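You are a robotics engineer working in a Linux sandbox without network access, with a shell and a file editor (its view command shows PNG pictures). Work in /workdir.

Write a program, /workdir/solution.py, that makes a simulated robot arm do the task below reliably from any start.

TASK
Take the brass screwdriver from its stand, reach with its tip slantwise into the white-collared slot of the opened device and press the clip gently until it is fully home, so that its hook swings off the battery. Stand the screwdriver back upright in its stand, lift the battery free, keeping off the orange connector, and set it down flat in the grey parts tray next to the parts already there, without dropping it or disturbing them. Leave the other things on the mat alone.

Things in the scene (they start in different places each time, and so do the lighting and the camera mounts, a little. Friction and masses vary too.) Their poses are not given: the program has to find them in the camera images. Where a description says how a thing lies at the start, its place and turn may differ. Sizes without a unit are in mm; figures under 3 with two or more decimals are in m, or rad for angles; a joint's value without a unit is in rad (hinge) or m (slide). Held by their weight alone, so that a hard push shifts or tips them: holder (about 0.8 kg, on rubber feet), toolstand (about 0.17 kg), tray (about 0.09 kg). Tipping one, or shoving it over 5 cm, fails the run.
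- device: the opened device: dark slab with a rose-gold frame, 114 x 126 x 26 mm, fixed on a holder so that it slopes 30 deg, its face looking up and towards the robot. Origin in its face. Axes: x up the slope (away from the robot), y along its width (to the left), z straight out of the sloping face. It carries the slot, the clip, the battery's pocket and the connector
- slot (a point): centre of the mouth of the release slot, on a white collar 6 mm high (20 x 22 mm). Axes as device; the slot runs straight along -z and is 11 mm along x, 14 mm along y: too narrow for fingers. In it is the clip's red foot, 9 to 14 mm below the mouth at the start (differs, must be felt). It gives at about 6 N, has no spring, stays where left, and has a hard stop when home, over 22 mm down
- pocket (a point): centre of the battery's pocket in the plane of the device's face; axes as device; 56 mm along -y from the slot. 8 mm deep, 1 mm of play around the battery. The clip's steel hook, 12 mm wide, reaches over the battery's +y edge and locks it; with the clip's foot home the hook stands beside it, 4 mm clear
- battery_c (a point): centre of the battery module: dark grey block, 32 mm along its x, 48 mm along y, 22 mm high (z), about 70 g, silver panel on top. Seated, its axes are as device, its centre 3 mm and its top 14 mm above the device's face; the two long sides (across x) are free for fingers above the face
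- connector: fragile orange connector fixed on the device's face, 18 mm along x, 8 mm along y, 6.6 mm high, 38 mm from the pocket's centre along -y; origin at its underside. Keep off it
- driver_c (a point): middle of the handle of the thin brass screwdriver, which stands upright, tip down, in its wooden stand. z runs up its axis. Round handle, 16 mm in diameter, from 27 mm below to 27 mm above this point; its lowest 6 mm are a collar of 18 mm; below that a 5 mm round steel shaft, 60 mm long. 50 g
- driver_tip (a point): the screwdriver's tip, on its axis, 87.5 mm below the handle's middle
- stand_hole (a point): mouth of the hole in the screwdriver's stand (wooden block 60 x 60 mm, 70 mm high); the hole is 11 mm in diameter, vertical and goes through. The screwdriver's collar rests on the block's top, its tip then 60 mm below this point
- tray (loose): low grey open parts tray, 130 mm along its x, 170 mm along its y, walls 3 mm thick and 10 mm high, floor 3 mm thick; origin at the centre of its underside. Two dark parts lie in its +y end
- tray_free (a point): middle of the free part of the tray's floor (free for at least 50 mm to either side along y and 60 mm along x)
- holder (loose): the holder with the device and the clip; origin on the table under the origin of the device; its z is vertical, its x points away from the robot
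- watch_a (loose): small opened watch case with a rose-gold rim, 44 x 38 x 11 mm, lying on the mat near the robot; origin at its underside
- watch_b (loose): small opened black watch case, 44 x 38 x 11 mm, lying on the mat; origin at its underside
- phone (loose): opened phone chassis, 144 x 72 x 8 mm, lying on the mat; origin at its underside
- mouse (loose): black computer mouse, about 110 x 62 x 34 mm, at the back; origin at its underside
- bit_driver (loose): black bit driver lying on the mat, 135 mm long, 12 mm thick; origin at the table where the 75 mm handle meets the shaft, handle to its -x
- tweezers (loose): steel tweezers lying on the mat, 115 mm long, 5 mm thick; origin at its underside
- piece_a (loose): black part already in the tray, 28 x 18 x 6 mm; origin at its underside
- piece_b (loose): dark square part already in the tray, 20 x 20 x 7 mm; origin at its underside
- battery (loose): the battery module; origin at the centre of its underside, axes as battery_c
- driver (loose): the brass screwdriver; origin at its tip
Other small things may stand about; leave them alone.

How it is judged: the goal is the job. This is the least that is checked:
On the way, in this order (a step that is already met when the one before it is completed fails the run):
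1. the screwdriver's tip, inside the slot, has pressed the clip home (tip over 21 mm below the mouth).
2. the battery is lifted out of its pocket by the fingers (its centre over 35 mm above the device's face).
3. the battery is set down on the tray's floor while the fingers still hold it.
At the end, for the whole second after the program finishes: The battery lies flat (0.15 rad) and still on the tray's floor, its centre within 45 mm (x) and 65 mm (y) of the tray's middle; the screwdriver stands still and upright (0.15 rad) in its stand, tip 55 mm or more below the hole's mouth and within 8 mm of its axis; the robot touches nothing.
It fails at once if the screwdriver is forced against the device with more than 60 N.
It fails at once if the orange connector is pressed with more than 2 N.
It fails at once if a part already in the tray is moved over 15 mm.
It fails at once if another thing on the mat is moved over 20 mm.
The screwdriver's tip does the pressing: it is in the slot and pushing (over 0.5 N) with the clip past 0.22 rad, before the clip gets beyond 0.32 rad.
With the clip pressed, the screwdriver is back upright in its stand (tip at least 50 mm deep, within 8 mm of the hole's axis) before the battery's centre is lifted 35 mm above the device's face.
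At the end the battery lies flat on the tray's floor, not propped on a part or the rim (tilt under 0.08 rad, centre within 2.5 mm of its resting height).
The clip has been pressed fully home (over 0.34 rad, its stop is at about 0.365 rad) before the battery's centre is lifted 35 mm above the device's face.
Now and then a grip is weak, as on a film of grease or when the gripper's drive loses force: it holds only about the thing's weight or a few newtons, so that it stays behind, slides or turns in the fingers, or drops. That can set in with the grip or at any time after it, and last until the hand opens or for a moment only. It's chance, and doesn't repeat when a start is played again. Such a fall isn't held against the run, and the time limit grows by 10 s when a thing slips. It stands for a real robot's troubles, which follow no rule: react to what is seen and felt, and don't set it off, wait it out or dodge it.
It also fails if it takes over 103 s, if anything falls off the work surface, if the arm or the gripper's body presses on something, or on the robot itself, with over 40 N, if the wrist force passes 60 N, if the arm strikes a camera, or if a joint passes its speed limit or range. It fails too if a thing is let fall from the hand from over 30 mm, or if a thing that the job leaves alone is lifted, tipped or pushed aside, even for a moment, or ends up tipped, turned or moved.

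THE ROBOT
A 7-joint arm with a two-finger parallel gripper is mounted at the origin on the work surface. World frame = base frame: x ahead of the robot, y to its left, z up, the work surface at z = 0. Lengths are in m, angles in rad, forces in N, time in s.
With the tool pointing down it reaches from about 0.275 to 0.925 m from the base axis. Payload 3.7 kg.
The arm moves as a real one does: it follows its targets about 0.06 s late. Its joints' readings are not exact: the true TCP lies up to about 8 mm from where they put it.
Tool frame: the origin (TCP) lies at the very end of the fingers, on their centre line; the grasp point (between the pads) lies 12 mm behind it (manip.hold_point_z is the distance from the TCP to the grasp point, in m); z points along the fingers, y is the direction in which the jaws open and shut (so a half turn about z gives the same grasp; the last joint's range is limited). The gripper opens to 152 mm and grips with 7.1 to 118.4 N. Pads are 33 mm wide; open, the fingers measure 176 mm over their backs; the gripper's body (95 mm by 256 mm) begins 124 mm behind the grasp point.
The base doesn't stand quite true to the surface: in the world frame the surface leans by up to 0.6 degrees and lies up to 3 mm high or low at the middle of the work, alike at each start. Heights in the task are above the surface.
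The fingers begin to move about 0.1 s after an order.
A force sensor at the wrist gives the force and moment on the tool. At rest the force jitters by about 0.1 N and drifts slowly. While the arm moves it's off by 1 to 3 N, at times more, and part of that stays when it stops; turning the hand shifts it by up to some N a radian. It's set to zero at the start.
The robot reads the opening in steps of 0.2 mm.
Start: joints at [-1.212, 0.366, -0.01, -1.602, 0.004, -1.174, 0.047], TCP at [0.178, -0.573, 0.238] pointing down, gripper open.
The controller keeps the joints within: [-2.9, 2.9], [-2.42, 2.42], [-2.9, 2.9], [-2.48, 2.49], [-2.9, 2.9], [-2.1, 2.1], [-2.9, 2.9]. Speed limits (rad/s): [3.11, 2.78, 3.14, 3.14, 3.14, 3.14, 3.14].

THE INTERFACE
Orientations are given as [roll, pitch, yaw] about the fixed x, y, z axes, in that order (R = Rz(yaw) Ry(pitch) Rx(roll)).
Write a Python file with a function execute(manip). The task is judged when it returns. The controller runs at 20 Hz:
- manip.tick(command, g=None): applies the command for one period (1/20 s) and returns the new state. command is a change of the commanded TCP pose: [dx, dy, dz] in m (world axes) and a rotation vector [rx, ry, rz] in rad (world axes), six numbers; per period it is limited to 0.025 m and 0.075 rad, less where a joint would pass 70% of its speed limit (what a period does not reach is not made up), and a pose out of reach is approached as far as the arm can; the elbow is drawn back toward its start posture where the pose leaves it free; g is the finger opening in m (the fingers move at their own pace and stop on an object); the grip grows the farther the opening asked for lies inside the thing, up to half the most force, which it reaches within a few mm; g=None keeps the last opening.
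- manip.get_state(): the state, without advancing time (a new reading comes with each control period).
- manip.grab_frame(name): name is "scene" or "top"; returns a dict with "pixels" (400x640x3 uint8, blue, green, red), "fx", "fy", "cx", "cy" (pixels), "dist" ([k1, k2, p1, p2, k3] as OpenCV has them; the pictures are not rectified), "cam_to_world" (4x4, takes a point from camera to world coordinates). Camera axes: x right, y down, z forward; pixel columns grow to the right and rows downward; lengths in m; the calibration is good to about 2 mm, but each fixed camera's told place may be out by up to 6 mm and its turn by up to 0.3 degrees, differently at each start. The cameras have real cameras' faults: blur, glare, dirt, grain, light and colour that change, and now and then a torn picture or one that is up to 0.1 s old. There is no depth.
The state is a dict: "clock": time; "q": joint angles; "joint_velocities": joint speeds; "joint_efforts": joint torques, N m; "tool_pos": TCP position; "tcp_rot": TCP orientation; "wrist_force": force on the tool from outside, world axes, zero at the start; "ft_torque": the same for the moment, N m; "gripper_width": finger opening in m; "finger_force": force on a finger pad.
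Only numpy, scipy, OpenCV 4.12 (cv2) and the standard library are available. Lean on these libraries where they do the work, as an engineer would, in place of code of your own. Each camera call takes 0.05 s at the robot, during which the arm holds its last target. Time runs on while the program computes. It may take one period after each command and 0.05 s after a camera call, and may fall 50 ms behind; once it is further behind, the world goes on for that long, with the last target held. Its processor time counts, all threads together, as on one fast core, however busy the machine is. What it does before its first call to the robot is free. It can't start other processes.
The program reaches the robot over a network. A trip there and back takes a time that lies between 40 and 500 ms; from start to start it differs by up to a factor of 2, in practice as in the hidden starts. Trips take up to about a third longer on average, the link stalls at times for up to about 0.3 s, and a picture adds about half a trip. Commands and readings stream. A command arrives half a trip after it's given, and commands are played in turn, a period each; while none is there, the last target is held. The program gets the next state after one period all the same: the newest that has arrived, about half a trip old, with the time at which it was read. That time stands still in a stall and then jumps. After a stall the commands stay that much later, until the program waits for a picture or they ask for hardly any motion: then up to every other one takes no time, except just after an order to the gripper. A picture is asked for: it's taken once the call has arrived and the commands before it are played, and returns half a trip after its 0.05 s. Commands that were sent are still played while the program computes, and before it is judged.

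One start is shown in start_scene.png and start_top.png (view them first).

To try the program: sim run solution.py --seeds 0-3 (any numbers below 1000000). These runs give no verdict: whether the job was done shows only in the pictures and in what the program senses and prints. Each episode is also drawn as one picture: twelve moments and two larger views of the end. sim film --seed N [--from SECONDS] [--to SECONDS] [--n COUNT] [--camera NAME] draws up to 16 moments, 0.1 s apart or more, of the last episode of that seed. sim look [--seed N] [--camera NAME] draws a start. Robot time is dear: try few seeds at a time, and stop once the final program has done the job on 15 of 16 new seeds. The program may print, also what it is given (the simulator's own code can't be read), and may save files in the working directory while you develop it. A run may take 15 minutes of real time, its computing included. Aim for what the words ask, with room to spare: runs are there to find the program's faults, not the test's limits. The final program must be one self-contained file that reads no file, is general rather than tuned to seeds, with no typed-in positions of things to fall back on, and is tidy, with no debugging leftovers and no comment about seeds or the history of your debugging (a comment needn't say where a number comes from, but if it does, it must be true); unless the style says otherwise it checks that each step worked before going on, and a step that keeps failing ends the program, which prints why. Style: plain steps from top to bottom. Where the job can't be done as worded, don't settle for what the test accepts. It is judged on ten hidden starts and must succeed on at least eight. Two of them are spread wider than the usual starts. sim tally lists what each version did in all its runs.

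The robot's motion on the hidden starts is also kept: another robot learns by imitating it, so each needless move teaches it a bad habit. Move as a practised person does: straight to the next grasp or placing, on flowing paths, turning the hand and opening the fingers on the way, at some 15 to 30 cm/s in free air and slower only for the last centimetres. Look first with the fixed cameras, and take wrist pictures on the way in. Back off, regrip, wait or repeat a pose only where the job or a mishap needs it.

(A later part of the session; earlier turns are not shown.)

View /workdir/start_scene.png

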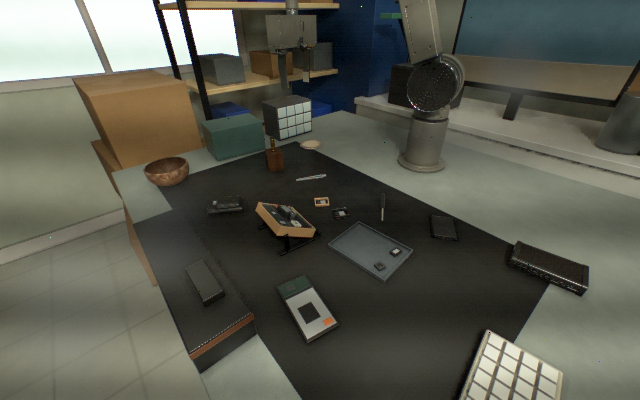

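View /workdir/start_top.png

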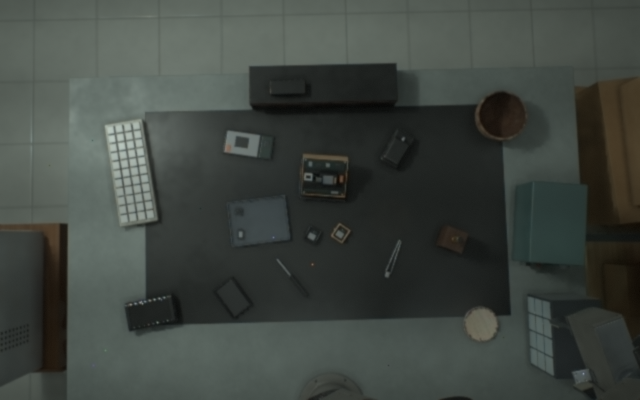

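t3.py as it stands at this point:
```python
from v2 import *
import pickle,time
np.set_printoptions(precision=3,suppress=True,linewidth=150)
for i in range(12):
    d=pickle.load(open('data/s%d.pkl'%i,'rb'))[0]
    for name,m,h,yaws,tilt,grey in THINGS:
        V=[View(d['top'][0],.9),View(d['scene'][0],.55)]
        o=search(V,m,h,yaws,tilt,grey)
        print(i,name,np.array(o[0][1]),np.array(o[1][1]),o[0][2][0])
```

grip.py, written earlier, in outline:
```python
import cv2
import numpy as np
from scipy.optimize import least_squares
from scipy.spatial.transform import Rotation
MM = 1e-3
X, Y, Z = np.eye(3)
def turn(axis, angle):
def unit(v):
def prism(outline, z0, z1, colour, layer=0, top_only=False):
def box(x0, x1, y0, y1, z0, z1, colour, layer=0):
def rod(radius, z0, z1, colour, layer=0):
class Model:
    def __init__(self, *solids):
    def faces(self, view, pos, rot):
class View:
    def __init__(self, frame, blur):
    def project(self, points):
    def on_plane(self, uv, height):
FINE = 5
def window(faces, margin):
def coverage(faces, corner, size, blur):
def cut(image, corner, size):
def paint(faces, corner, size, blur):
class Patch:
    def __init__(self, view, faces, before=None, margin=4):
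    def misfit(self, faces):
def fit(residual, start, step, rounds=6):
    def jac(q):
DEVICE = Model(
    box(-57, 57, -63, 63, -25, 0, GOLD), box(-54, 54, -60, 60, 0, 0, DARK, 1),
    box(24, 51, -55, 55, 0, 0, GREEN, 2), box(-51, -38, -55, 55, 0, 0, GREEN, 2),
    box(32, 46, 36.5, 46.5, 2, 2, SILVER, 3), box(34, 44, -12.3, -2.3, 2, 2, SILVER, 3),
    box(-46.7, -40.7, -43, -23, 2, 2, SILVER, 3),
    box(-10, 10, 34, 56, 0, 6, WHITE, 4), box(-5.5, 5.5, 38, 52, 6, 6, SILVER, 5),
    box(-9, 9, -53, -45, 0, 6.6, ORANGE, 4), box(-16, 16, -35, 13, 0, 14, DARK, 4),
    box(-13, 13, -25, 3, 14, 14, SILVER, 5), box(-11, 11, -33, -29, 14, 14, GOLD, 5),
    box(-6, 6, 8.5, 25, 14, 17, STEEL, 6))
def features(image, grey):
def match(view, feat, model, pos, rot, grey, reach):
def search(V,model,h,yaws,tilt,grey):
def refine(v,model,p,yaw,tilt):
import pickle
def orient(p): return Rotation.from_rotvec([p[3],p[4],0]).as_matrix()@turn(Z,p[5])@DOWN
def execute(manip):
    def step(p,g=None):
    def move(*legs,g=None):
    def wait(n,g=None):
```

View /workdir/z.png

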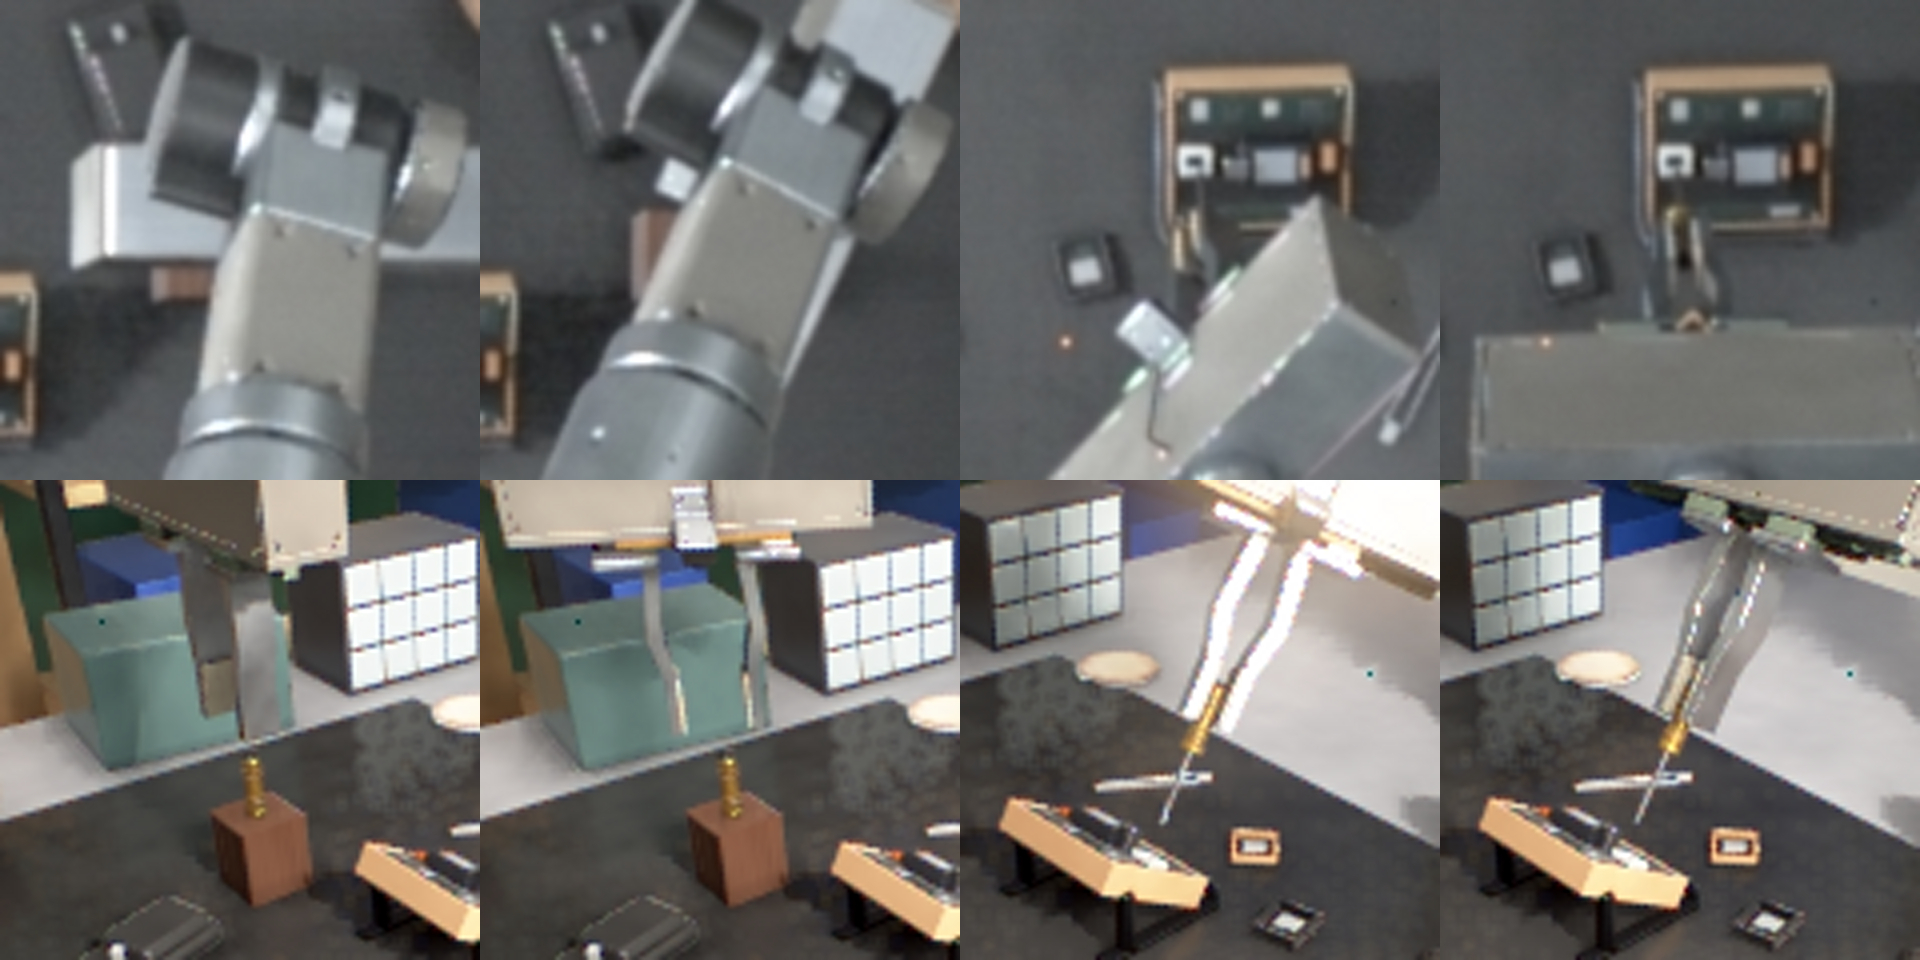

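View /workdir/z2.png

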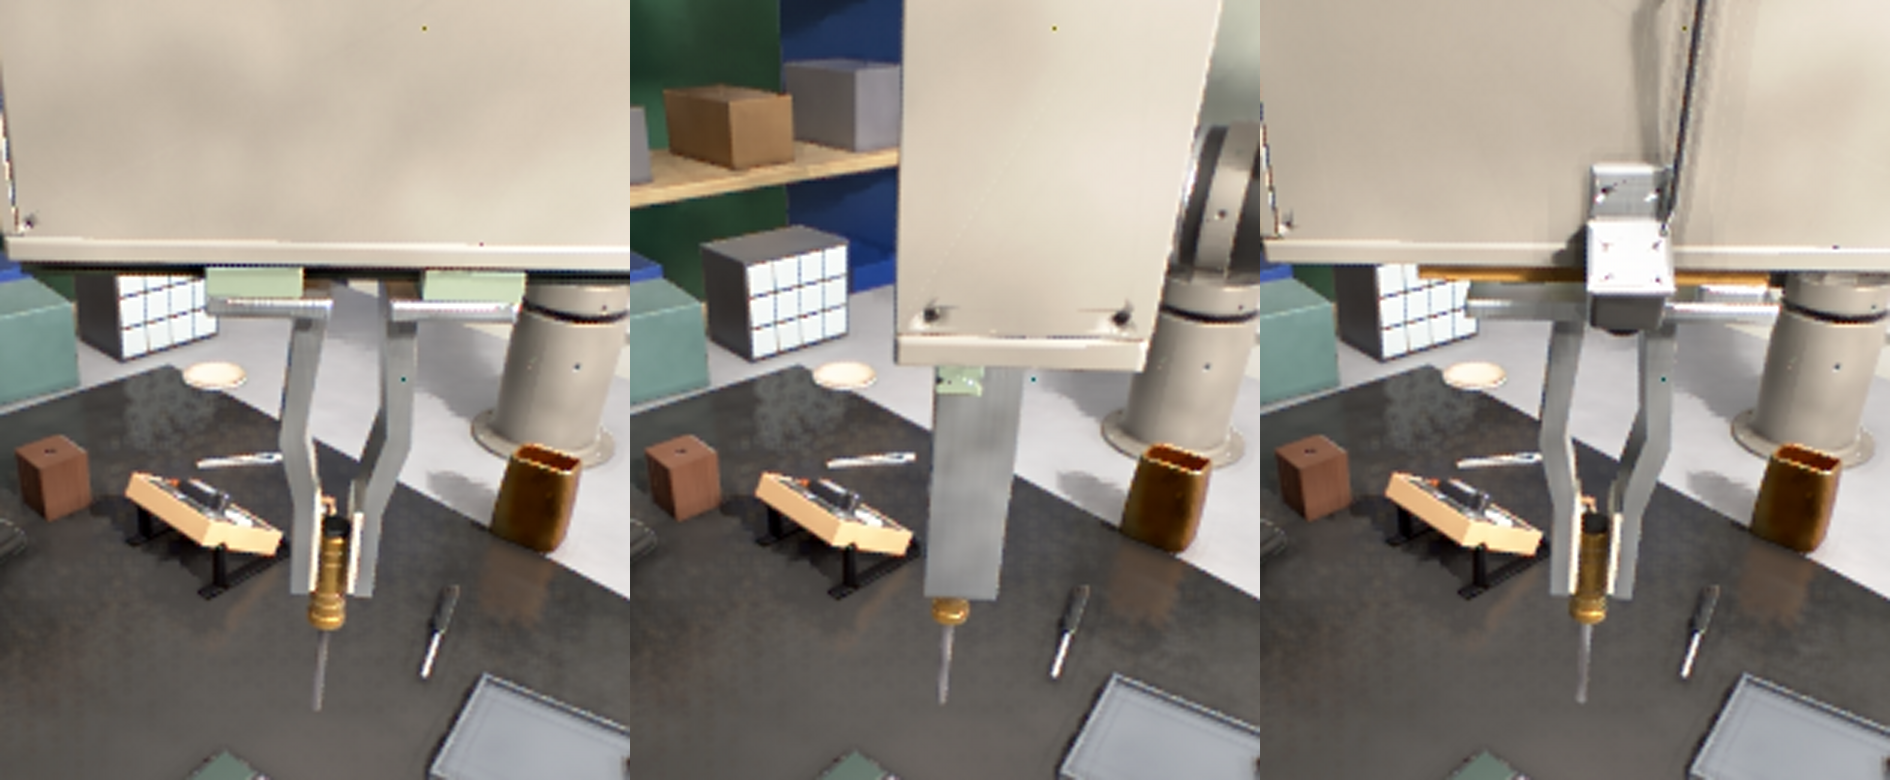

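```bash
cd /workdir; export OPENBLAS_NUM_THREADS=1; python3 t3.py > t3.log; sort -s -k2,2 t3.log; cat > t5.py <<'E'
from grip import *
shots,log,L=pickle.load(open('data/grip.pkl','rb'))
np.set_printoptions(precision=2,suppress=True,linewidth=170)
for i,(p,g,s) in enumerate(log):
  if (i>260 and i%6==0) or 322<i<332 or 140<i<162 and i%2:print(i,s['clock'],(s['tool_pos']-p[:3])*1000,Rotation.from_matrix(Rotation.from_euler('xyz',s['tcp_rot']).as_matrix()@orient(p).T).as_rotvec()*1000,s['q'])
E
python3 t5.py
```

```text
141 10.2333 [-0.28 -0.32  0.8 ] [ 0.53  1.07 -0.02] [-0.29  0.6  -0.12 -1.61  0.09 -0.94  1.56]
143 10.325 [-0.14 -0.43  0.06] [0.42 0.94 0.02] [-0.29  0.6  -0.12 -1.61  0.09 -0.94  1.56]
145 10.45 [-0.29 -0.45 -0.69] [ 0.59  1.95 -0.04] [-0.29  0.6  -0.12 -1.61  0.08 -0.94  1.56]
147 10.5583 [-0.53 -0.32 -1.42] [1.   3.06 0.  ] [-0.3   0.6  -0.11 -1.61  0.08 -0.94  1.57]
149 10.65 [-0.73 -0.24 -2.01] [1.31 3.95 0.02] [-0.3   0.6  -0.11 -1.61  0.07 -0.94  1.57]
151 10.75 [-0.94 -0.17 -2.62] [ 1.61  4.88 -0.  ] [-0.3   0.6  -0.1  -1.61  0.07 -0.94  1.57]
153 10.825 [-1.07 -0.13 -2.9 ] [ 1.76  5.31 -0.03] [-0.3   0.6  -0.1  -1.61  0.07 -0.94  1.57]
155 10.9417 [-0.68 -0.23 -1.65] [1.23 3.49 0.01] [-0.3   0.6  -0.1  -1.61  0.07 -0.93  1.58]
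157 11.0583 [-0.19 -0.45 -0.18] [ 0.48  1.28 -0.04] [-0.31  0.6  -0.09 -1.61  0.06 -0.93  1.58]
159 11.0833 [-0.1  -0.45  0.02] [0.38 0.98 0.03] [-0.31  0.6  -0.09 -1.61  0.06 -0.93  1.58]
161 11.2417 [ 0.05 -0.46  0.59] [0.15 0.15 0.01] [-0.31  0.59 -0.09 -1.62  0.06 -0.93  1.58]
264 18.4 [-13.17  -7.16  45.01] [ -8.27 -12.6    3.12] [-0.06 -0.16 -0.01 -2.45  0.17 -0.32  1.97]
270 19.6417 [ 0.08 -0.23  0.73] [0.1  0.17 0.69] [ 0.03 -0.02 -0.09 -2.46  0.28 -0.19  1.88]
276 19.95 [-0.23 -0.45  0.55] [ 40.15   2.42 -69.22] [ 0.03 -0.02 -0.09 -2.46  0.28 -0.19  1.88]
282 20.2417 [-1.1  -0.41 -0.1 ] [ 169.89    9.28 -294.67] [ 0.04 -0.02 -0.1  -2.46  0.28 -0.19  1.84]
288 20.5333 [-3.41 -0.13 -1.66] [ 204.44   14.34 -355.1 ] [ 0.07 -0.01 -0.12 -2.46  0.28 -0.19  1.58]
294 20.85 [-5.52  0.09 -3.08] [ 195.62   17.08 -340.24] [ 0.09 -0.01 -0.14 -2.46  0.28 -0.19  1.24]
300 21.1417 [-6.92  0.19 -4.  ] [ 200.12   19.35 -348.63] [ 0.1  -0.01 -0.15 -2.46  0.28 -0.19  0.92]
306 21.3917 [-7.84  0.27 -4.62] [ 227.14   22.   -396.47] [ 0.11 -0.01 -0.16 -2.46  0.28 -0.19  0.64]
312 21.7083 [-7.11  0.22 -4.12] [ 218.03   20.58 -380.11] [ 0.11 -0.   -0.17 -2.46  0.28 -0.19  0.3 ]
318 22.05 [-7.14  0.25 -4.14] [ 136.24   16.79 -236.55] [ 0.12 -0.   -0.18 -2.45  0.28 -0.19 -0.08]
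323 22.2917 [-7.18  0.27 -4.16] [ 32.44  11.91 -54.35] [ 0.12 -0.   -0.18 -2.45  0.28 -0.19 -0.3 ]
324 22.3333 [-7.17  0.27 -4.15] [ 21.71  11.39 -35.51] [ 0.12 -0.   -0.18 -2.45  0.28 -0.19 -0.32]
325 22.3833 [-7.19  0.27 -4.16] [ 12.66  10.97 -19.64] [ 0.12 -0.   -0.18 -2.45  0.28 -0.19 -0.34]
326 23.3917 [ 0.25 -0.56  0.81] [-0.12 -0.53 -0.2 ] [ 0.13 -0.   -0.18 -2.44  0.27 -0.18 -0.36]
327 23.4417 [ 0.33 -0.56  0.71] [-0.18 -0.54 -0.12] [ 0.13 -0.   -0.18 -2.44  0.27 -0.18 -0.36]
328 23.4917 [ 0.64 -0.54  0.2 ] [-0.38 -0.58  0.25] [ 0.13 -0.   -0.18 -2.44  0.27 -0.18 -0.36]
329 23.5417 [ 1.45 -0.51 -1.13] [-0.87 -0.64  1.07] [ 0.13 -0.   -0.18 -2.44  0.27 -0.18 -0.36]
330 23.575 [ 2.94 -0.45 -3.71] [-1.73 -0.67  2.54] [ 0.13 -0.   -0.18 -2.44  0.27 -0.18 -0.36]
331 23.625 [ 5.31 -0.33 -7.85] [-3.14 -0.73  4.99] [ 0.13 -0.   -0.18 -2.44  0.27 -0.18 -0.36]
336 23.8833 [ 25.03  -2.13 -45.79] [-15.47   0.2   21.28] [ 0.13 -0.01 -0.18 -2.44  0.24 -0.19 -0.32]
342 24.1917 [-19.43 -33.49 -31.  ] [ 33.59 -46.03 -57.36] [ 0.11 -0.15 -0.14 -2.44  0.06 -0.34 -0.1 ]
348 24.4583 [-59.45 -63.58  -7.01] [  71.46 -106.1  -138.63] [ 0.09 -0.2  -0.05 -2.38 -0.02 -0.46 -0.  ]
354 24.75 [-62.26 -70.07  -7.29] [  61.23 -108.7  -157.44] [ 0.12 -0.08  0.06 -2.24 -0.09 -0.58  0.06]
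360 25.0667 [-58.98 -67.54  -7.09] [  46.17 -104.24 -158.26] [ 0.17  0.06  0.11 -2.05 -0.12 -0.73  0.04]
366 25.3583 [-61.67 -70.91  -7.7 ] [  34.02 -108.98 -168.05] [ 0.2   0.19  0.15 -1.84 -0.13 -0.88 -0.02]
372 25.6667 [-58.87 -69.12  -7.6 ] [  20.11 -109.11 -167.03] [ 0.21  0.34  0.21 -1.6  -0.14 -1.07 -0.1 ]
378 25.9833 [-34.54 -44.48  -3.38] [   4.29  -69.09 -104.43] [ 0.23  0.5   0.27 -1.32 -0.17 -1.27 -0.19]
384 26.2583 [-0.29 -7.75 -2.35] [ -0.52 -10.6  -18.42] [ 0.25  0.63  0.31 -1.1  -0.19 -1.43 -0.25]
390 27.575 [-0.06 -0.19  0.33] [ 0.12  0.64 48.06] [ 0.27  0.65  0.3  -1.06 -0.18 -1.46 -0.27]
396 27.875 [ 0.19 -0.82  2.39] [  0.65  -1.72 287.02] [ 0.28  0.65  0.27 -1.06 -0.16 -1.46 -0.24]
402 28.1333 [ 0.21 -0.43  5.66] [  1.16  -5.89 395.61] [ 0.31  0.65  0.22 -1.04 -0.13 -1.46 -0.05]
408 28.4583 [ 0.41 -0.09  5.34] [  1.57  -6.28 387.06] [ 0.35  0.66  0.14 -1.02 -0.09 -1.46  0.26]
414 28.7417 [ 0.28 -0.29  5.35] [  1.37  -5.85 405.43] [ 0.38  0.67  0.08 -1.01 -0.05 -1.46  0.54]
420 29.0417 [ 0.28 -0.27  5.34] [  1.77  -5.77 326.31] [ 0.41  0.68  0.02 -0.99 -0.01 -1.46  0.84]
426 29.3583 [ 0.37 -0.51  5.25] [ 2.03 -5.55 60.7 ] [ 0.43  0.69 -0.02 -0.98  0.01 -1.46  1.12]
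432 30.575 [-0.21 -0.36  0.32] [ 0.12  1.38 10.95] [ 0.42  0.69 -0.   -0.99  0.   -1.46  1.18]
438 30.875 [-0.48 -0.57 -0.94] [ -0.7    3.29 209.14] [ 0.41  0.69  0.   -0.99 -0.   -1.46  1.2 ]
444 31.1833 [ 0.55 -5.13 -0.43] [ -4.32   2.63 369.95] [ 0.42  0.69 -0.01 -0.99  0.   -1.46  1.35]
450 31.4917 [-0.45 -8.33 -2.3 ] [ -5.23   5.48 363.65] [ 0.43  0.7  -0.05 -0.99  0.03 -1.46  1.66]
456 31.7833 [ 0.48 -8.03 -2.3 ] [ -4.49   3.29 390.37] [ 0.45  0.71 -0.09 -0.98  0.05 -1.46  1.95]
462 32.1 [ 0.37 -8.2  -2.44] [ -4.59   3.69 347.04] [ 0.47  0.71 -0.13 -0.97  0.08 -1.47  2.27]
468 32.35 [ 0.4  -8.37 -2.5 ] [ -5.     3.31 160.36] [ 0.48  0.72 -0.15 -0.96  0.1  -1.47  2.53]
bash: 13897 Killed                     python3 t3.py > t3.log
```

```bash
cd /workdir; export OPENBLAS_NUM_THREADS=1; cat > t5.py <<'E'
from grip import *
shots,log,L=pickle.load(open('data/grip.pkl','rb'))
np.set_printoptions(precision=1,suppress=True,linewidth=190)
def fk(q,l):
    R=np.eye(3);p=np.zeros(3)
    for a,x,d in zip([Z,Y,Z,-Y,Z,-Y,Z],q,[l[0],0,l[1],0,l[2],0,l[3]]):
        R=R@turn(a,x);p=p+R[:,2]*d
    return p
r=least_squares(lambda l:np.ravel([fk(s['q'],l)-s['tool_pos'] for p,g,s in log[::10]]),[.3,.45,.48,.3]);print(r.x*1000,abs(r.fun).max())
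for i,(p,g,s) in enumerate(log):
  if (114<i<222 or 270<i<330 or 388<i<436) and i%3==0:print(i,'%.2f'%s['clock'],(s['tool_pos']-p[:3])*1000,s['q'][:6]*1000,s['joint_velocities'][[1,3]]*1000,s['joint_efforts'][:4])
E
python3 t5.py
```

```text
[267.2 539.8 445.1 360.9] 0.039394668793032855
117 9.04 [-0.2 -0.8  1.7] [ -243.9   560.7  -191.4 -1537.6   116.5 -1054.8] [ 0.2 -0.6] [-16.9 -97.9   6.5   7.3]
120 9.17 [-0.1 -0.7  7.8] [ -244.5   560.5  -190.1 -1537.9   115.6 -1054.5] [-9.1 -7.5] [ -20.  -101.3    7.8    6.8]
123 9.28 [ 0.1 -0.3 20. ] [ -247.3   559.3  -184.8 -1539.1   112.6 -1053.9] [-13.5 -14.8] [-19.7 -99.5   6.7   6.7]
126 9.48 [ 0.5 -0.5 31.7] [ -256.8   557.7  -170.  -1546.1   104.2 -1045.1] [  0.3 -62.5] [-17.3 -74.3   5.5   5.8]
129 9.59 [ 1.1 -0.8 41.5] [ -261.7   557.7  -162.6 -1554.6   101.1 -1031.6] [ -0.6 -94.3] [-17.2 -20.    5.7   5.8]
132 9.81 [ 1.2 -0.8 30.5] [ -270.9   573.   -148.2 -1577.1    96.9  -992.1] [ 122.5 -107.8] [-16.3 -22.7   5.1   7. ]
135 9.96 [ 0.3 -0.6 17.7] [ -276.    588.2  -140.3 -1589.5    94.7  -968.8] [ 92.8 -86.7] [-17.6 -24.    6.    5.6]
138 10.11 [-0.2 -0.3  5.3] [ -281.7   600.   -131.4 -1601.1    91.5  -947.2] [ 55.4 -57.8] [-16.9 -33.9   5.1   7.1]
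141 10.23 [-0.3 -0.3  0.8] [ -285.9   603.6  -124.9 -1606.     87.9  -938.8] [  6.2 -23.4] [-16.9 -32.8   5.2   6.7]
144 10.39 [-0.2 -0.5 -0.3] [ -290.4   603.6  -118.  -1607.9    82.9  -936.6] [-1.3 -7.3] [-17.3 -48.1   5.7   5.7]
147 10.56 [-0.5 -0.3 -1.4] [ -295.1   603.6  -110.8 -1609.6    77.7  -936. ] [ -1.5 -10.6] [-17.1 -69.7   5.5   5.8]
150 10.70 [-0.8 -0.2 -2.3] [ -298.9   603.6  -104.9 -1611.1    73.5  -935.5] [  1.1 -11.5] [-17.1 -92.7   5.6   5.8]
153 10.82 [-1.1 -0.1 -2.9] [ -302.1   603.3   -99.9 -1612.3    70.   -935. ] [-11.8  -9.1] [ -17.  -108.3    5.6    6.2]
156 11.01 [-0.4 -0.4 -0.7] [ -306.5   598.4   -93.1 -1613.9    65.1  -934.5] [-29.4  -6.9] [-17.1 -98.4   5.8   5.7]
159 11.08 [-0.1 -0.4  0. ] [ -308.2   596.7   -90.5 -1614.5    63.2  -934.3] [-20.4  -8.2] [-17.1 -97.9   5.8   5.7]
162 11.27 [ 0.  -0.5  0.6] [ -312.3   594.3   -84.3 -1616.1    58.7  -933.8] [ -8.3 -10.2] [-17.  -99.3   5.8   5.9]
165 11.44 [ 0.1 -0.5  0.7] [ -315.9   593.1   -78.7 -1617.4    54.8  -933.3] [-6.3 -6.6] [-17.1 -99.7   5.9   5.9]
168 11.59 [-0.1 -0.4  0.7] [ -318.9   592.    -74.2 -1618.5    51.7  -933.3] [-7.3 -6.4] [-17.1 -99.8   5.9   6. ]
171 11.72 [-0.2 -0.4  0.7] [ -321.2   591.2   -70.7 -1619.4    49.1  -933.3] [-6.4 -9.7] [-17.  -99.6   5.9   5.9]
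174 11.87 [ 0.  -0.5  0.7] [ -323.9   590.4   -66.6 -1620.4    46.3  -932.4] [-6.6 -8.3] [ -17.  -100.1    6.     6.3]
177 12.05 [ 0.  -0.5  0.7] [ -326.9   589.4   -62.  -1621.5    43.   -932.1] [-4.5 -6.3] [ -17.1 -100.1    6.     6.3]
180 12.19 [ 0.  -0.5  0.7] [ -329.1   588.7   -58.6 -1622.3    40.7  -931.9] [-5.1 -4.3] [ -17.1 -100.1    6.1    6.3]
183 13.33 [ 0.1 -0.4  0.4] [ -334.8   586.9   -50.  -1624.3    34.7  -931.3] [1.1 0.7] [-14.7 -97.9   3.6   6.7]
186 13.47 [ 0.1 -0.4 -3.6] [ -334.8   586.8   -50.  -1624.3    34.8  -931.3] [ 2.3 -0. ] [-16.1 -98.3   4.5   6.3]
189 13.61 [  0.1  -0.7 -14.3] [ -335.2   586.8   -49.3 -1624.3    33.5  -931.2] [ 1.5 -1. ] [ -18.5 -105.7    6.8    5.3]
192 13.75 [  0.9  -0.9 -27.3] [ -337.4   584.4   -45.8 -1624.3    31.2  -931.3] [-35.3  -2.3] [ -16.8 -108.3    5.9   11.3]
195 13.90 [ -2.6   0.4 -35.8] [ -339.5   574.7   -42.8 -1624.3    28.5  -945.9] [-91.8   5. ] [ -16.8 -108.     6.1   35.8]
198 14.05 [ -2.7   0.4 -36.4] [ -341.4   559.3   -40.2 -1612.2    25.7  -973.7] [-96.9 105.1] [-16.9 -92.2   6.3  32.1]
201 14.24 [ -0.7  -0.3 -32. ] [ -343.7   540.9   -36.5 -1592.     22.3 -1009.6] [-98.2 104.7] [-17.1 -99.4   6.5  33.6]
204 14.36 [ -0.3  -0.4 -34.8] [ -345.4   529.6   -34.1 -1579.9    20.1 -1032.5] [-94.2 101.4] [-17.1 -97.9   6.7  33.9]
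207 14.50 [ -0.1  -0.5 -33.3] [ -347.4   516.4   -31.  -1565.2    17.6 -1060.3] [-88.5 106.9] [-17.1 -97.6   6.8  34.4]
210 14.68 [  0.   -0.5 -22.4] [ -350.1   501.    -27.  -1546.2    14.7 -1094.6] [-86.1 109. ] [-17.1 -96.6   7.   34.8]
213 14.82 [  0.1  -0.5 -10.9] [ -352.1   490.3   -23.9 -1532.1    12.6 -1119.2] [-70.1  96.2] [-17.1 -93.6   7.   34.4]
216 14.93 [ 0.3 -0.6 -2.9] [ -353.8   483.5   -21.4 -1522.8    11.1 -1134.6] [-43.   58.3] [-17.  -88.6   7.1  33.3]
219 16.17 [ 0.5 -0.6  1.4] [ -358.3   478.7   -14.6 -1518.7     7.6 -1143. ] [-5.4 -1. ] [-16.9 -93.1   4.8  27.7]
273 19.80 [ 0.  -0.2  0.7] [   31.4   -17.8   -88.5 -2458.2   276.8  -187.1] [-1.7  1.7] [ 17.1  18.9 -11.2   4.9]
276 19.95 [-0.2 -0.5  0.6] [   33.1   -17.5   -90.6 -2458.2   276.9  -187.1] [2.8 1.2] [ 19.1  19.9 -10.5   6.4]
279 20.10 [-0.4 -0.7  0.4] [   38.    -16.7   -95.8 -2458.2   276.8  -185.9] [3.2 0.3] [ 19.4  19.1 -10.2   8.7]
282 20.24 [-1.1 -0.4 -0.1] [   44.5   -15.7  -101.6 -2458.2   276.9  -186. ] [8.5 3.3] [ 18.9  19.6 -10.9  12.6]
285 20.39 [-2.2 -0.3 -0.9] [   55.1   -14.   -111.8 -2458.2   276.9  -185.9] [12.2  2.3] [ 18.2  19.2 -10.6  16.5]
288 20.53 [-3.4 -0.1 -1.7] [   65.9   -12.3  -122.1 -2458.2   276.8  -186. ] [12.7 -2.2] [ 17.5  18.8 -10.   20.1]
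291 20.68 [-4.4 -0.  -2.4] [   75.3   -10.7  -131.2 -2458.2   276.8  -186. ] [11.3 -0.6] [ 17.3  18.7 -10.   23.2]
294 20.85 [-5.5  0.1 -3.1] [   85.3    -9.2  -140.7 -2458.2   276.8  -186. ] [6.7 0. ] [17.4 18.8 -9.9 26.5]
297 20.97 [-6.2  0.1 -3.5] [   90.9    -8.3  -146.1 -2458.3   276.9  -185.9] [ 7.5 -1.9] [17.3 18.8 -9.9 28.4]
300 21.14 [-6.9  0.2 -4. ] [   98.1    -7.2  -153.1 -2458.2   276.9  -185.9] [8.6 1.4] [17.3 18.8 -9.8 30.7]
303 21.28 [-7.5  0.2 -4.4] [  103.1    -6.3  -157.9 -2458.2   276.9  -185.9] [5.7 1.8] [17.2 18.8 -9.7 32.4]
306 21.39 [-7.8  0.3 -4.6] [  106.5    -5.8  -161.2 -2458.2   276.8  -185.9] [ 4.2 -0.6] [17.3 18.8 -9.7 33.5]
309 21.57 [-7.1  0.2 -4.1] [  111.3    -5.   -165.8 -2456.4   276.8  -185.9] [3.6 1.9] [17.3 18.8 -9.7 30.2]
312 21.71 [-7.1  0.2 -4.1] [  114.7    -4.5  -169.  -2455.9   276.8  -186. ] [5.1 3.5] [17.2 18.8 -9.7 30.4]
315 21.90 [-7.1  0.3 -4.1] [  118.5    -3.9  -172.6 -2455.4   276.8  -186. ] [3.2 1.3] [17.2 18.8 -9.6 30.3]
318 22.05 [-7.1  0.2 -4.1] [  121.1    -3.5  -175.1 -2455.    276.9  -185.9] [1.  1.5] [17.2 18.7 -9.6 30.4]
321 22.17 [-7.2  0.3 -4.2] [  122.8    -3.2  -176.7 -2454.8   276.8  -185.9] [0.4 0.9] [17.1 18.7 -9.6 30.3]
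324 22.33 [-7.2  0.3 -4.1] [  124.5    -3.   -178.3 -2454.5   276.9  -186. ] [1.4 1.3] [16.9 18.6 -9.5 30.3]
327 23.44 [ 0.3 -0.6  0.7] [  125.6    -2.7  -179.3 -2444.5   273.2  -184.6] [-0.1 -2.6] [16.  18.3 -8.8 30.6]
390 27.57 [-0.1 -0.2  0.3] [  267.4   646.9   297.9 -1061.5  -178.6 -1457. ] [0.9 7.5] [ 20.9 -74.1 -13.8  37. ]
393 27.71 [ 0.2 -0.8  1. ] [  270.3   646.9   290.6 -1059.6  -174.3 -1457. ] [-3.1 17.7] [ 18.4 -68.3 -10.8  36.4]
396 27.88 [ 0.2 -0.8  2.4] [  279.7   646.9   272.6 -1055.3  -164.1 -1457. ] [-0.1 37.7] [ 20.9 -47.8 -14.6  37.1]
399 27.96 [ 0.1 -0.6  3.7] [  287.8   647.    257.6 -1051.7  -155.3 -1457. ] [ 1.2 48.5] [ 20.7 -33.5 -15.3  37.2]
402 28.13 [ 0.2 -0.4  5.7] [  310.1   649.6   215.  -1041.2  -130.8 -1457. ] [33.2 59.9] [ 18.5 -30.7 -14.3  36.7]
405 28.30 [ 0.3 -0.3  5.4] [  331.8   655.4   172.8 -1031.1  -106.2 -1457. ] [34.2 57.6] [ 18.  -33.6 -14.2  37. ]
408 28.46 [ 0.4 -0.1  5.3] [  348.6   660.2   139.7 -1023.1   -86.2 -1457. ] [31.7 56.1] [ 18.7 -32.6 -15.5  37. ]
411 28.57 [ 0.6 -0.1  5.4] [  361.4   664.1   113.7 -1016.8   -70.6 -1457.3] [34.1 52.3] [ 18.  -33.6 -14.8  36.8]
414 28.74 [ 0.3 -0.3  5.4] [  378.5   669.7    78.8 -1008.4   -49.2 -1459.1] [34.6 47.3] [ 17.9 -33.9 -15.1  37. ]
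417 28.92 [ 0.3 -0.3  5.4] [  394.9   675.5    44.7 -1000.3   -28.  -1460.3] [32.  43.7] [ 17.9 -34.2 -15.4  37. ]
420 29.04 [ 0.3 -0.3  5.3] [  405.7   679.6    22.   -994.9   -13.7 -1461.3] [34.2 43.5] [ 17.7 -34.3 -15.6  36.9]
423 29.18 [ 0.3 -0.3  5.3] [  416.4   683.8    -0.8  -989.5     0.8 -1462.3] [30.9 39.5] [ 15.7 -36.  -13.7  36.5]
426 29.36 [ 0.4 -0.5  5.3] [  426.1   687.9   -21.8  -984.6    13.8 -1463.3] [12.4 15.2] [ 14.8 -37.6 -12.1  36.4]
429 30.43 [-0.  -0.5  0.5] [  418.3   691.1    -5.2  -988.      3.8 -1463.5] [ 1.4 -4.7] [-17.1 -42.5   5.4  10.3]
432 30.57 [-0.2 -0.4  0.3] [  418.3   691.1    -4.9  -988.3     3.8 -1463.5] [ 0.5 -1.3] [-17.1 -44.7   5.7  10.3]
435 30.73 [-0.3 -0.5  0.1] [  417.9   691.1    -3.9  -988.7     2.7 -1463.5] [-1.3 -9.7] [-20.3 -53.8   8.4   9.7]
```

```bash
cd /workdir; export OPENBLAS_NUM_THREADS=1; cat > t6.py <<'E'
from grip import *
shots,log,L=pickle.load(open('data/grip.pkl','rb'))
np.set_printoptions(precision=1,suppress=True,linewidth=190)
def bar(hx,lo,hi,side,layer=0):
    rings=[]
    for z,a,b in (lo,hi):
        a,b=sorted((side*a,side*b));rings.append(np.array([(-hx,a,z),(hx,a,z),(hx,b,z),(-hx,b,z)])*MM)
    low,high=rings
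    return [high,low[::-1]]+[np.array([low[i-1],low[i],high[i],high[i-1]]) for i in range(4)],STEEL,layer
G=dict(hx=16.5,z0=0,pt=3,pz=42,t=12,z1=45,z2=70,i2=12,o2=22,i3=9,o3=20,z3=136,bz=152,bx=47.5,by=128,r=8,rc=9,rs=2.5,tip=0)
def faces(v,g,pos,R,w,d):
    h=w*500;out=[]
    eye=(v.eye-pos)@R
    def finger(s):
        k=[(g['z0'],h+g['pt'],h+g['t']),(g['z1'],h+g['pt'],h+g['t']),(g['z2'],h+g['i2'],h+g['o2']),(g['z3'],h+g['i3'],h+g['o3'])]
        return Model(bar(g['hx'],(g['z0'],h,h+g['pt']),(g['pz'],h,h+g['pt']),s,1.5 if eye[1]*s<h*MM else 0),*[bar(g['hx'],k[i],k[i+1],s,i+1) for i in range(3)]).faces(v,pos,R)
    s=1 if eye[1]>0 else -1
    out=finger(-s)
    if d is not None: out+=Model(rod(g['rs'],g['tip'],60.5,STEEL),rod(g['rc'],60.5,66.5,BRASS,1),rod(g['r'],66.5,110,BRASS,2),rod(7,110,114.5,DARK,3)).faces(v,pos+R@[d[0],0,d[1]-.082],R)
    return out+finger(s),Model(box(-g['bx'],g['bx'],-g['by'],g['by'],g['bz'],260,STEEL)).faces(v,pos,R)
class P2(Patch):
    def misfit(self,faces):
        cover = coverage(faces, self.corner, self.size, self.view.blur)[self.mask]
        A = np.c_[cover[:, 1:], cover[:, :1] * np.c_[self.smooth,self.B,self.B.mean(1)[:,None]*self.smooth[:,1:3]]].astype(float)
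        y=self.pixels-self.pixels.mean(0)
        self.r=r = y - A @ np.linalg.solve(A.T @ A + 0.02 * np.eye(A.shape[1]), A.T @ y)
        return (r @ MIX.T).ravel()
O=[]
for k,c in [(1,1),(2,1),(4,1),(5,1),(6,1),(6,0),(7,1),(8,1),(9,1)]:
    tag,f,s,p=shots[k];v=View(f[c],[.9,.5][c]);R=Rotation.from_euler('xyz',s['tcp_rot']).as_matrix()@DOWN
    O.append(dict(v=v,pos=s['tool_pos'],R=R,w=s['gripper_width'],has=k>3,e=np.zeros(2),B=shots[0][1][c]['pixels'].astype('f4')))
keys=[k for k in G if k not in('z3','bx','by','bz')];x=np.array([G[k] for k in keys]+[0,0.])
def fc(o,x,e,both=True):
    g=dict(G);g.update(zip(keys,x));a,b=faces(o['v'],g,o['pos']+o['v'].rot[:,:2]@e*MM,o['R'],o['w'],x[-2:]*MM if o['has'] else None);return a+b if both else a
def mk(o):
    P=P2(o['v'],fc(o,x,o['e'],False));P.B=cut(o['B'],P.corner,P.size)[P.mask]/50;o['P']=P;o['s']=P.misfit(fc(o,x,o['e'])).std()
for o in O:
    mk(o);E=[np.array([a,b],float) for a in range(-8,9,2) for b in range(-8,9,2)]
    o['e']=min(E,key=lambda e:o['P'].misfit(fc(o,x,e)).std())
for it in range(5):
    for o in O: mk(o);o['e'],_=fit(lambda e:o['P'].misfit(fc(o,x,e))/o['s'],o['e'],[.8,.8])
    x,_=fit(lambda x:np.concatenate([o['P'].misfit(fc(o,x,o['e']))/o['s'] for o in O]),x,np.full(len(x),.6),4)
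    print(dict(zip(keys+['dx','dz'],x.round(1).tolist())),np.array([o['s'] for o in O]))
print([o['e'] for o in O])
ims=[]
for o in O:
    P=o['P'];P.misfit(fc(o,x,o['e']));a=cut(o['v'].image,P.corner,P.size);b=a*0;b[P.mask]=P.pixels-P.r;im=np.vstack([a,b]);k=900/len(im);ims.append(cv2.resize(im,(int(im.shape[1]*k),900),interpolation=cv2.INTER_CUBIC))
cv2.imwrite('z.png',np.hstack(ims).clip(0,255).astype('u1'))
E
python3 t6.py
```

View /workdir/z.png

```text
{'hx': 16.6, 'z0': 1.3, 'pt': 2.9, 'pz': 42.2, 't': 12.4, 'z1': 45.8, 'z2': 71.9, 'i2': 8.7, 'o2': 19.7, 'i3': 9.2, 'o3': 17.2, 'r': 8.0, 'rc': 9.7, 'rs': 2.7, 'tip': 0.5, 'dx': 0.9, 'dz': -1.4} [11.  14.8 20.6 14.1 13.3  5.7 19.8  9.8 21.1]
{'hx': 16.7, 'z0': 1.1, 'pt': 2.8, 'pz': 42.5, 't': 12.1, 'z1': 47.4, 'z2': 74.2, 'i2': 7.8, 'o2': 20.2, 'i3': 7.5, 'o3': 15.1, 'r': 8.0, 'rc': 9.8, 'rs': 2.6, 'tip': 0.9, 'dx': 1.4, 'dz': -2.1} [10.5 13.4 17.1 13.2 13.1  5.7 16.3  9.2 18.7]
{'hx': 16.7, 'z0': 0.8, 'pt': 2.7, 'pz': 42.7, 't': 12.0, 'z1': 49.2, 'z2': 76.4, 'i2': 8.2, 'o2': 20.2, 'i3': 5.5, 'o3': 14.7, 'r': 7.7, 'rc': 9.6, 'rs': 2.4, 'tip': 0.3, 'dx': 1.8, 'dz': -2.5} [10.5 12.5 15.8 11.5 13.2  5.6 14.8  9.2 18.4]
{'hx': 16.7, 'z0': 0.6, 'pt': 2.7, 'pz': 43.4, 't': 12.0, 'z1': 49.8, 'z2': 78.2, 'i2': 8.2, 'o2': 20.3, 'i3': 5.1, 'o3': 14.6, 'r': 7.3, 'rc': 9.4, 'rs': 2.4, 'tip': 0.6, 'dx': 2.1, 'dz': -2.7} [10.5 12.3 15.5 10.8 13.4  5.6 14.3  9.1 18.6]
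{'hx': 16.7, 'z0': 0.6, 'pt': 2.6, 'pz': 43.4, 't': 12.0, 'z1': 49.9, 'z2': 78.3, 'i2': 8.2, 'o2': 20.3, 'i3': 5.1, 'o3': 14.6, 'r': 7.3, 'rc': 9.4, 'rs': 2.4, 'tip': 0.5, 'dx': 2.2, 'dz': -2.6} [10.5 12.4 15.4 10.6 13.5  5.7 14.1  9.1 16.6]
[array([-1.3,  1.5]), array([-2. , -0.9]), array([-1.6, -0.5]), array([ 0.1, -0.8]), array([-0.9,  0.7]), array([2.4, 8.7]), array([7. , 0.2]), array([6.5, 1.3]), array([6.4, 0.2])]
```

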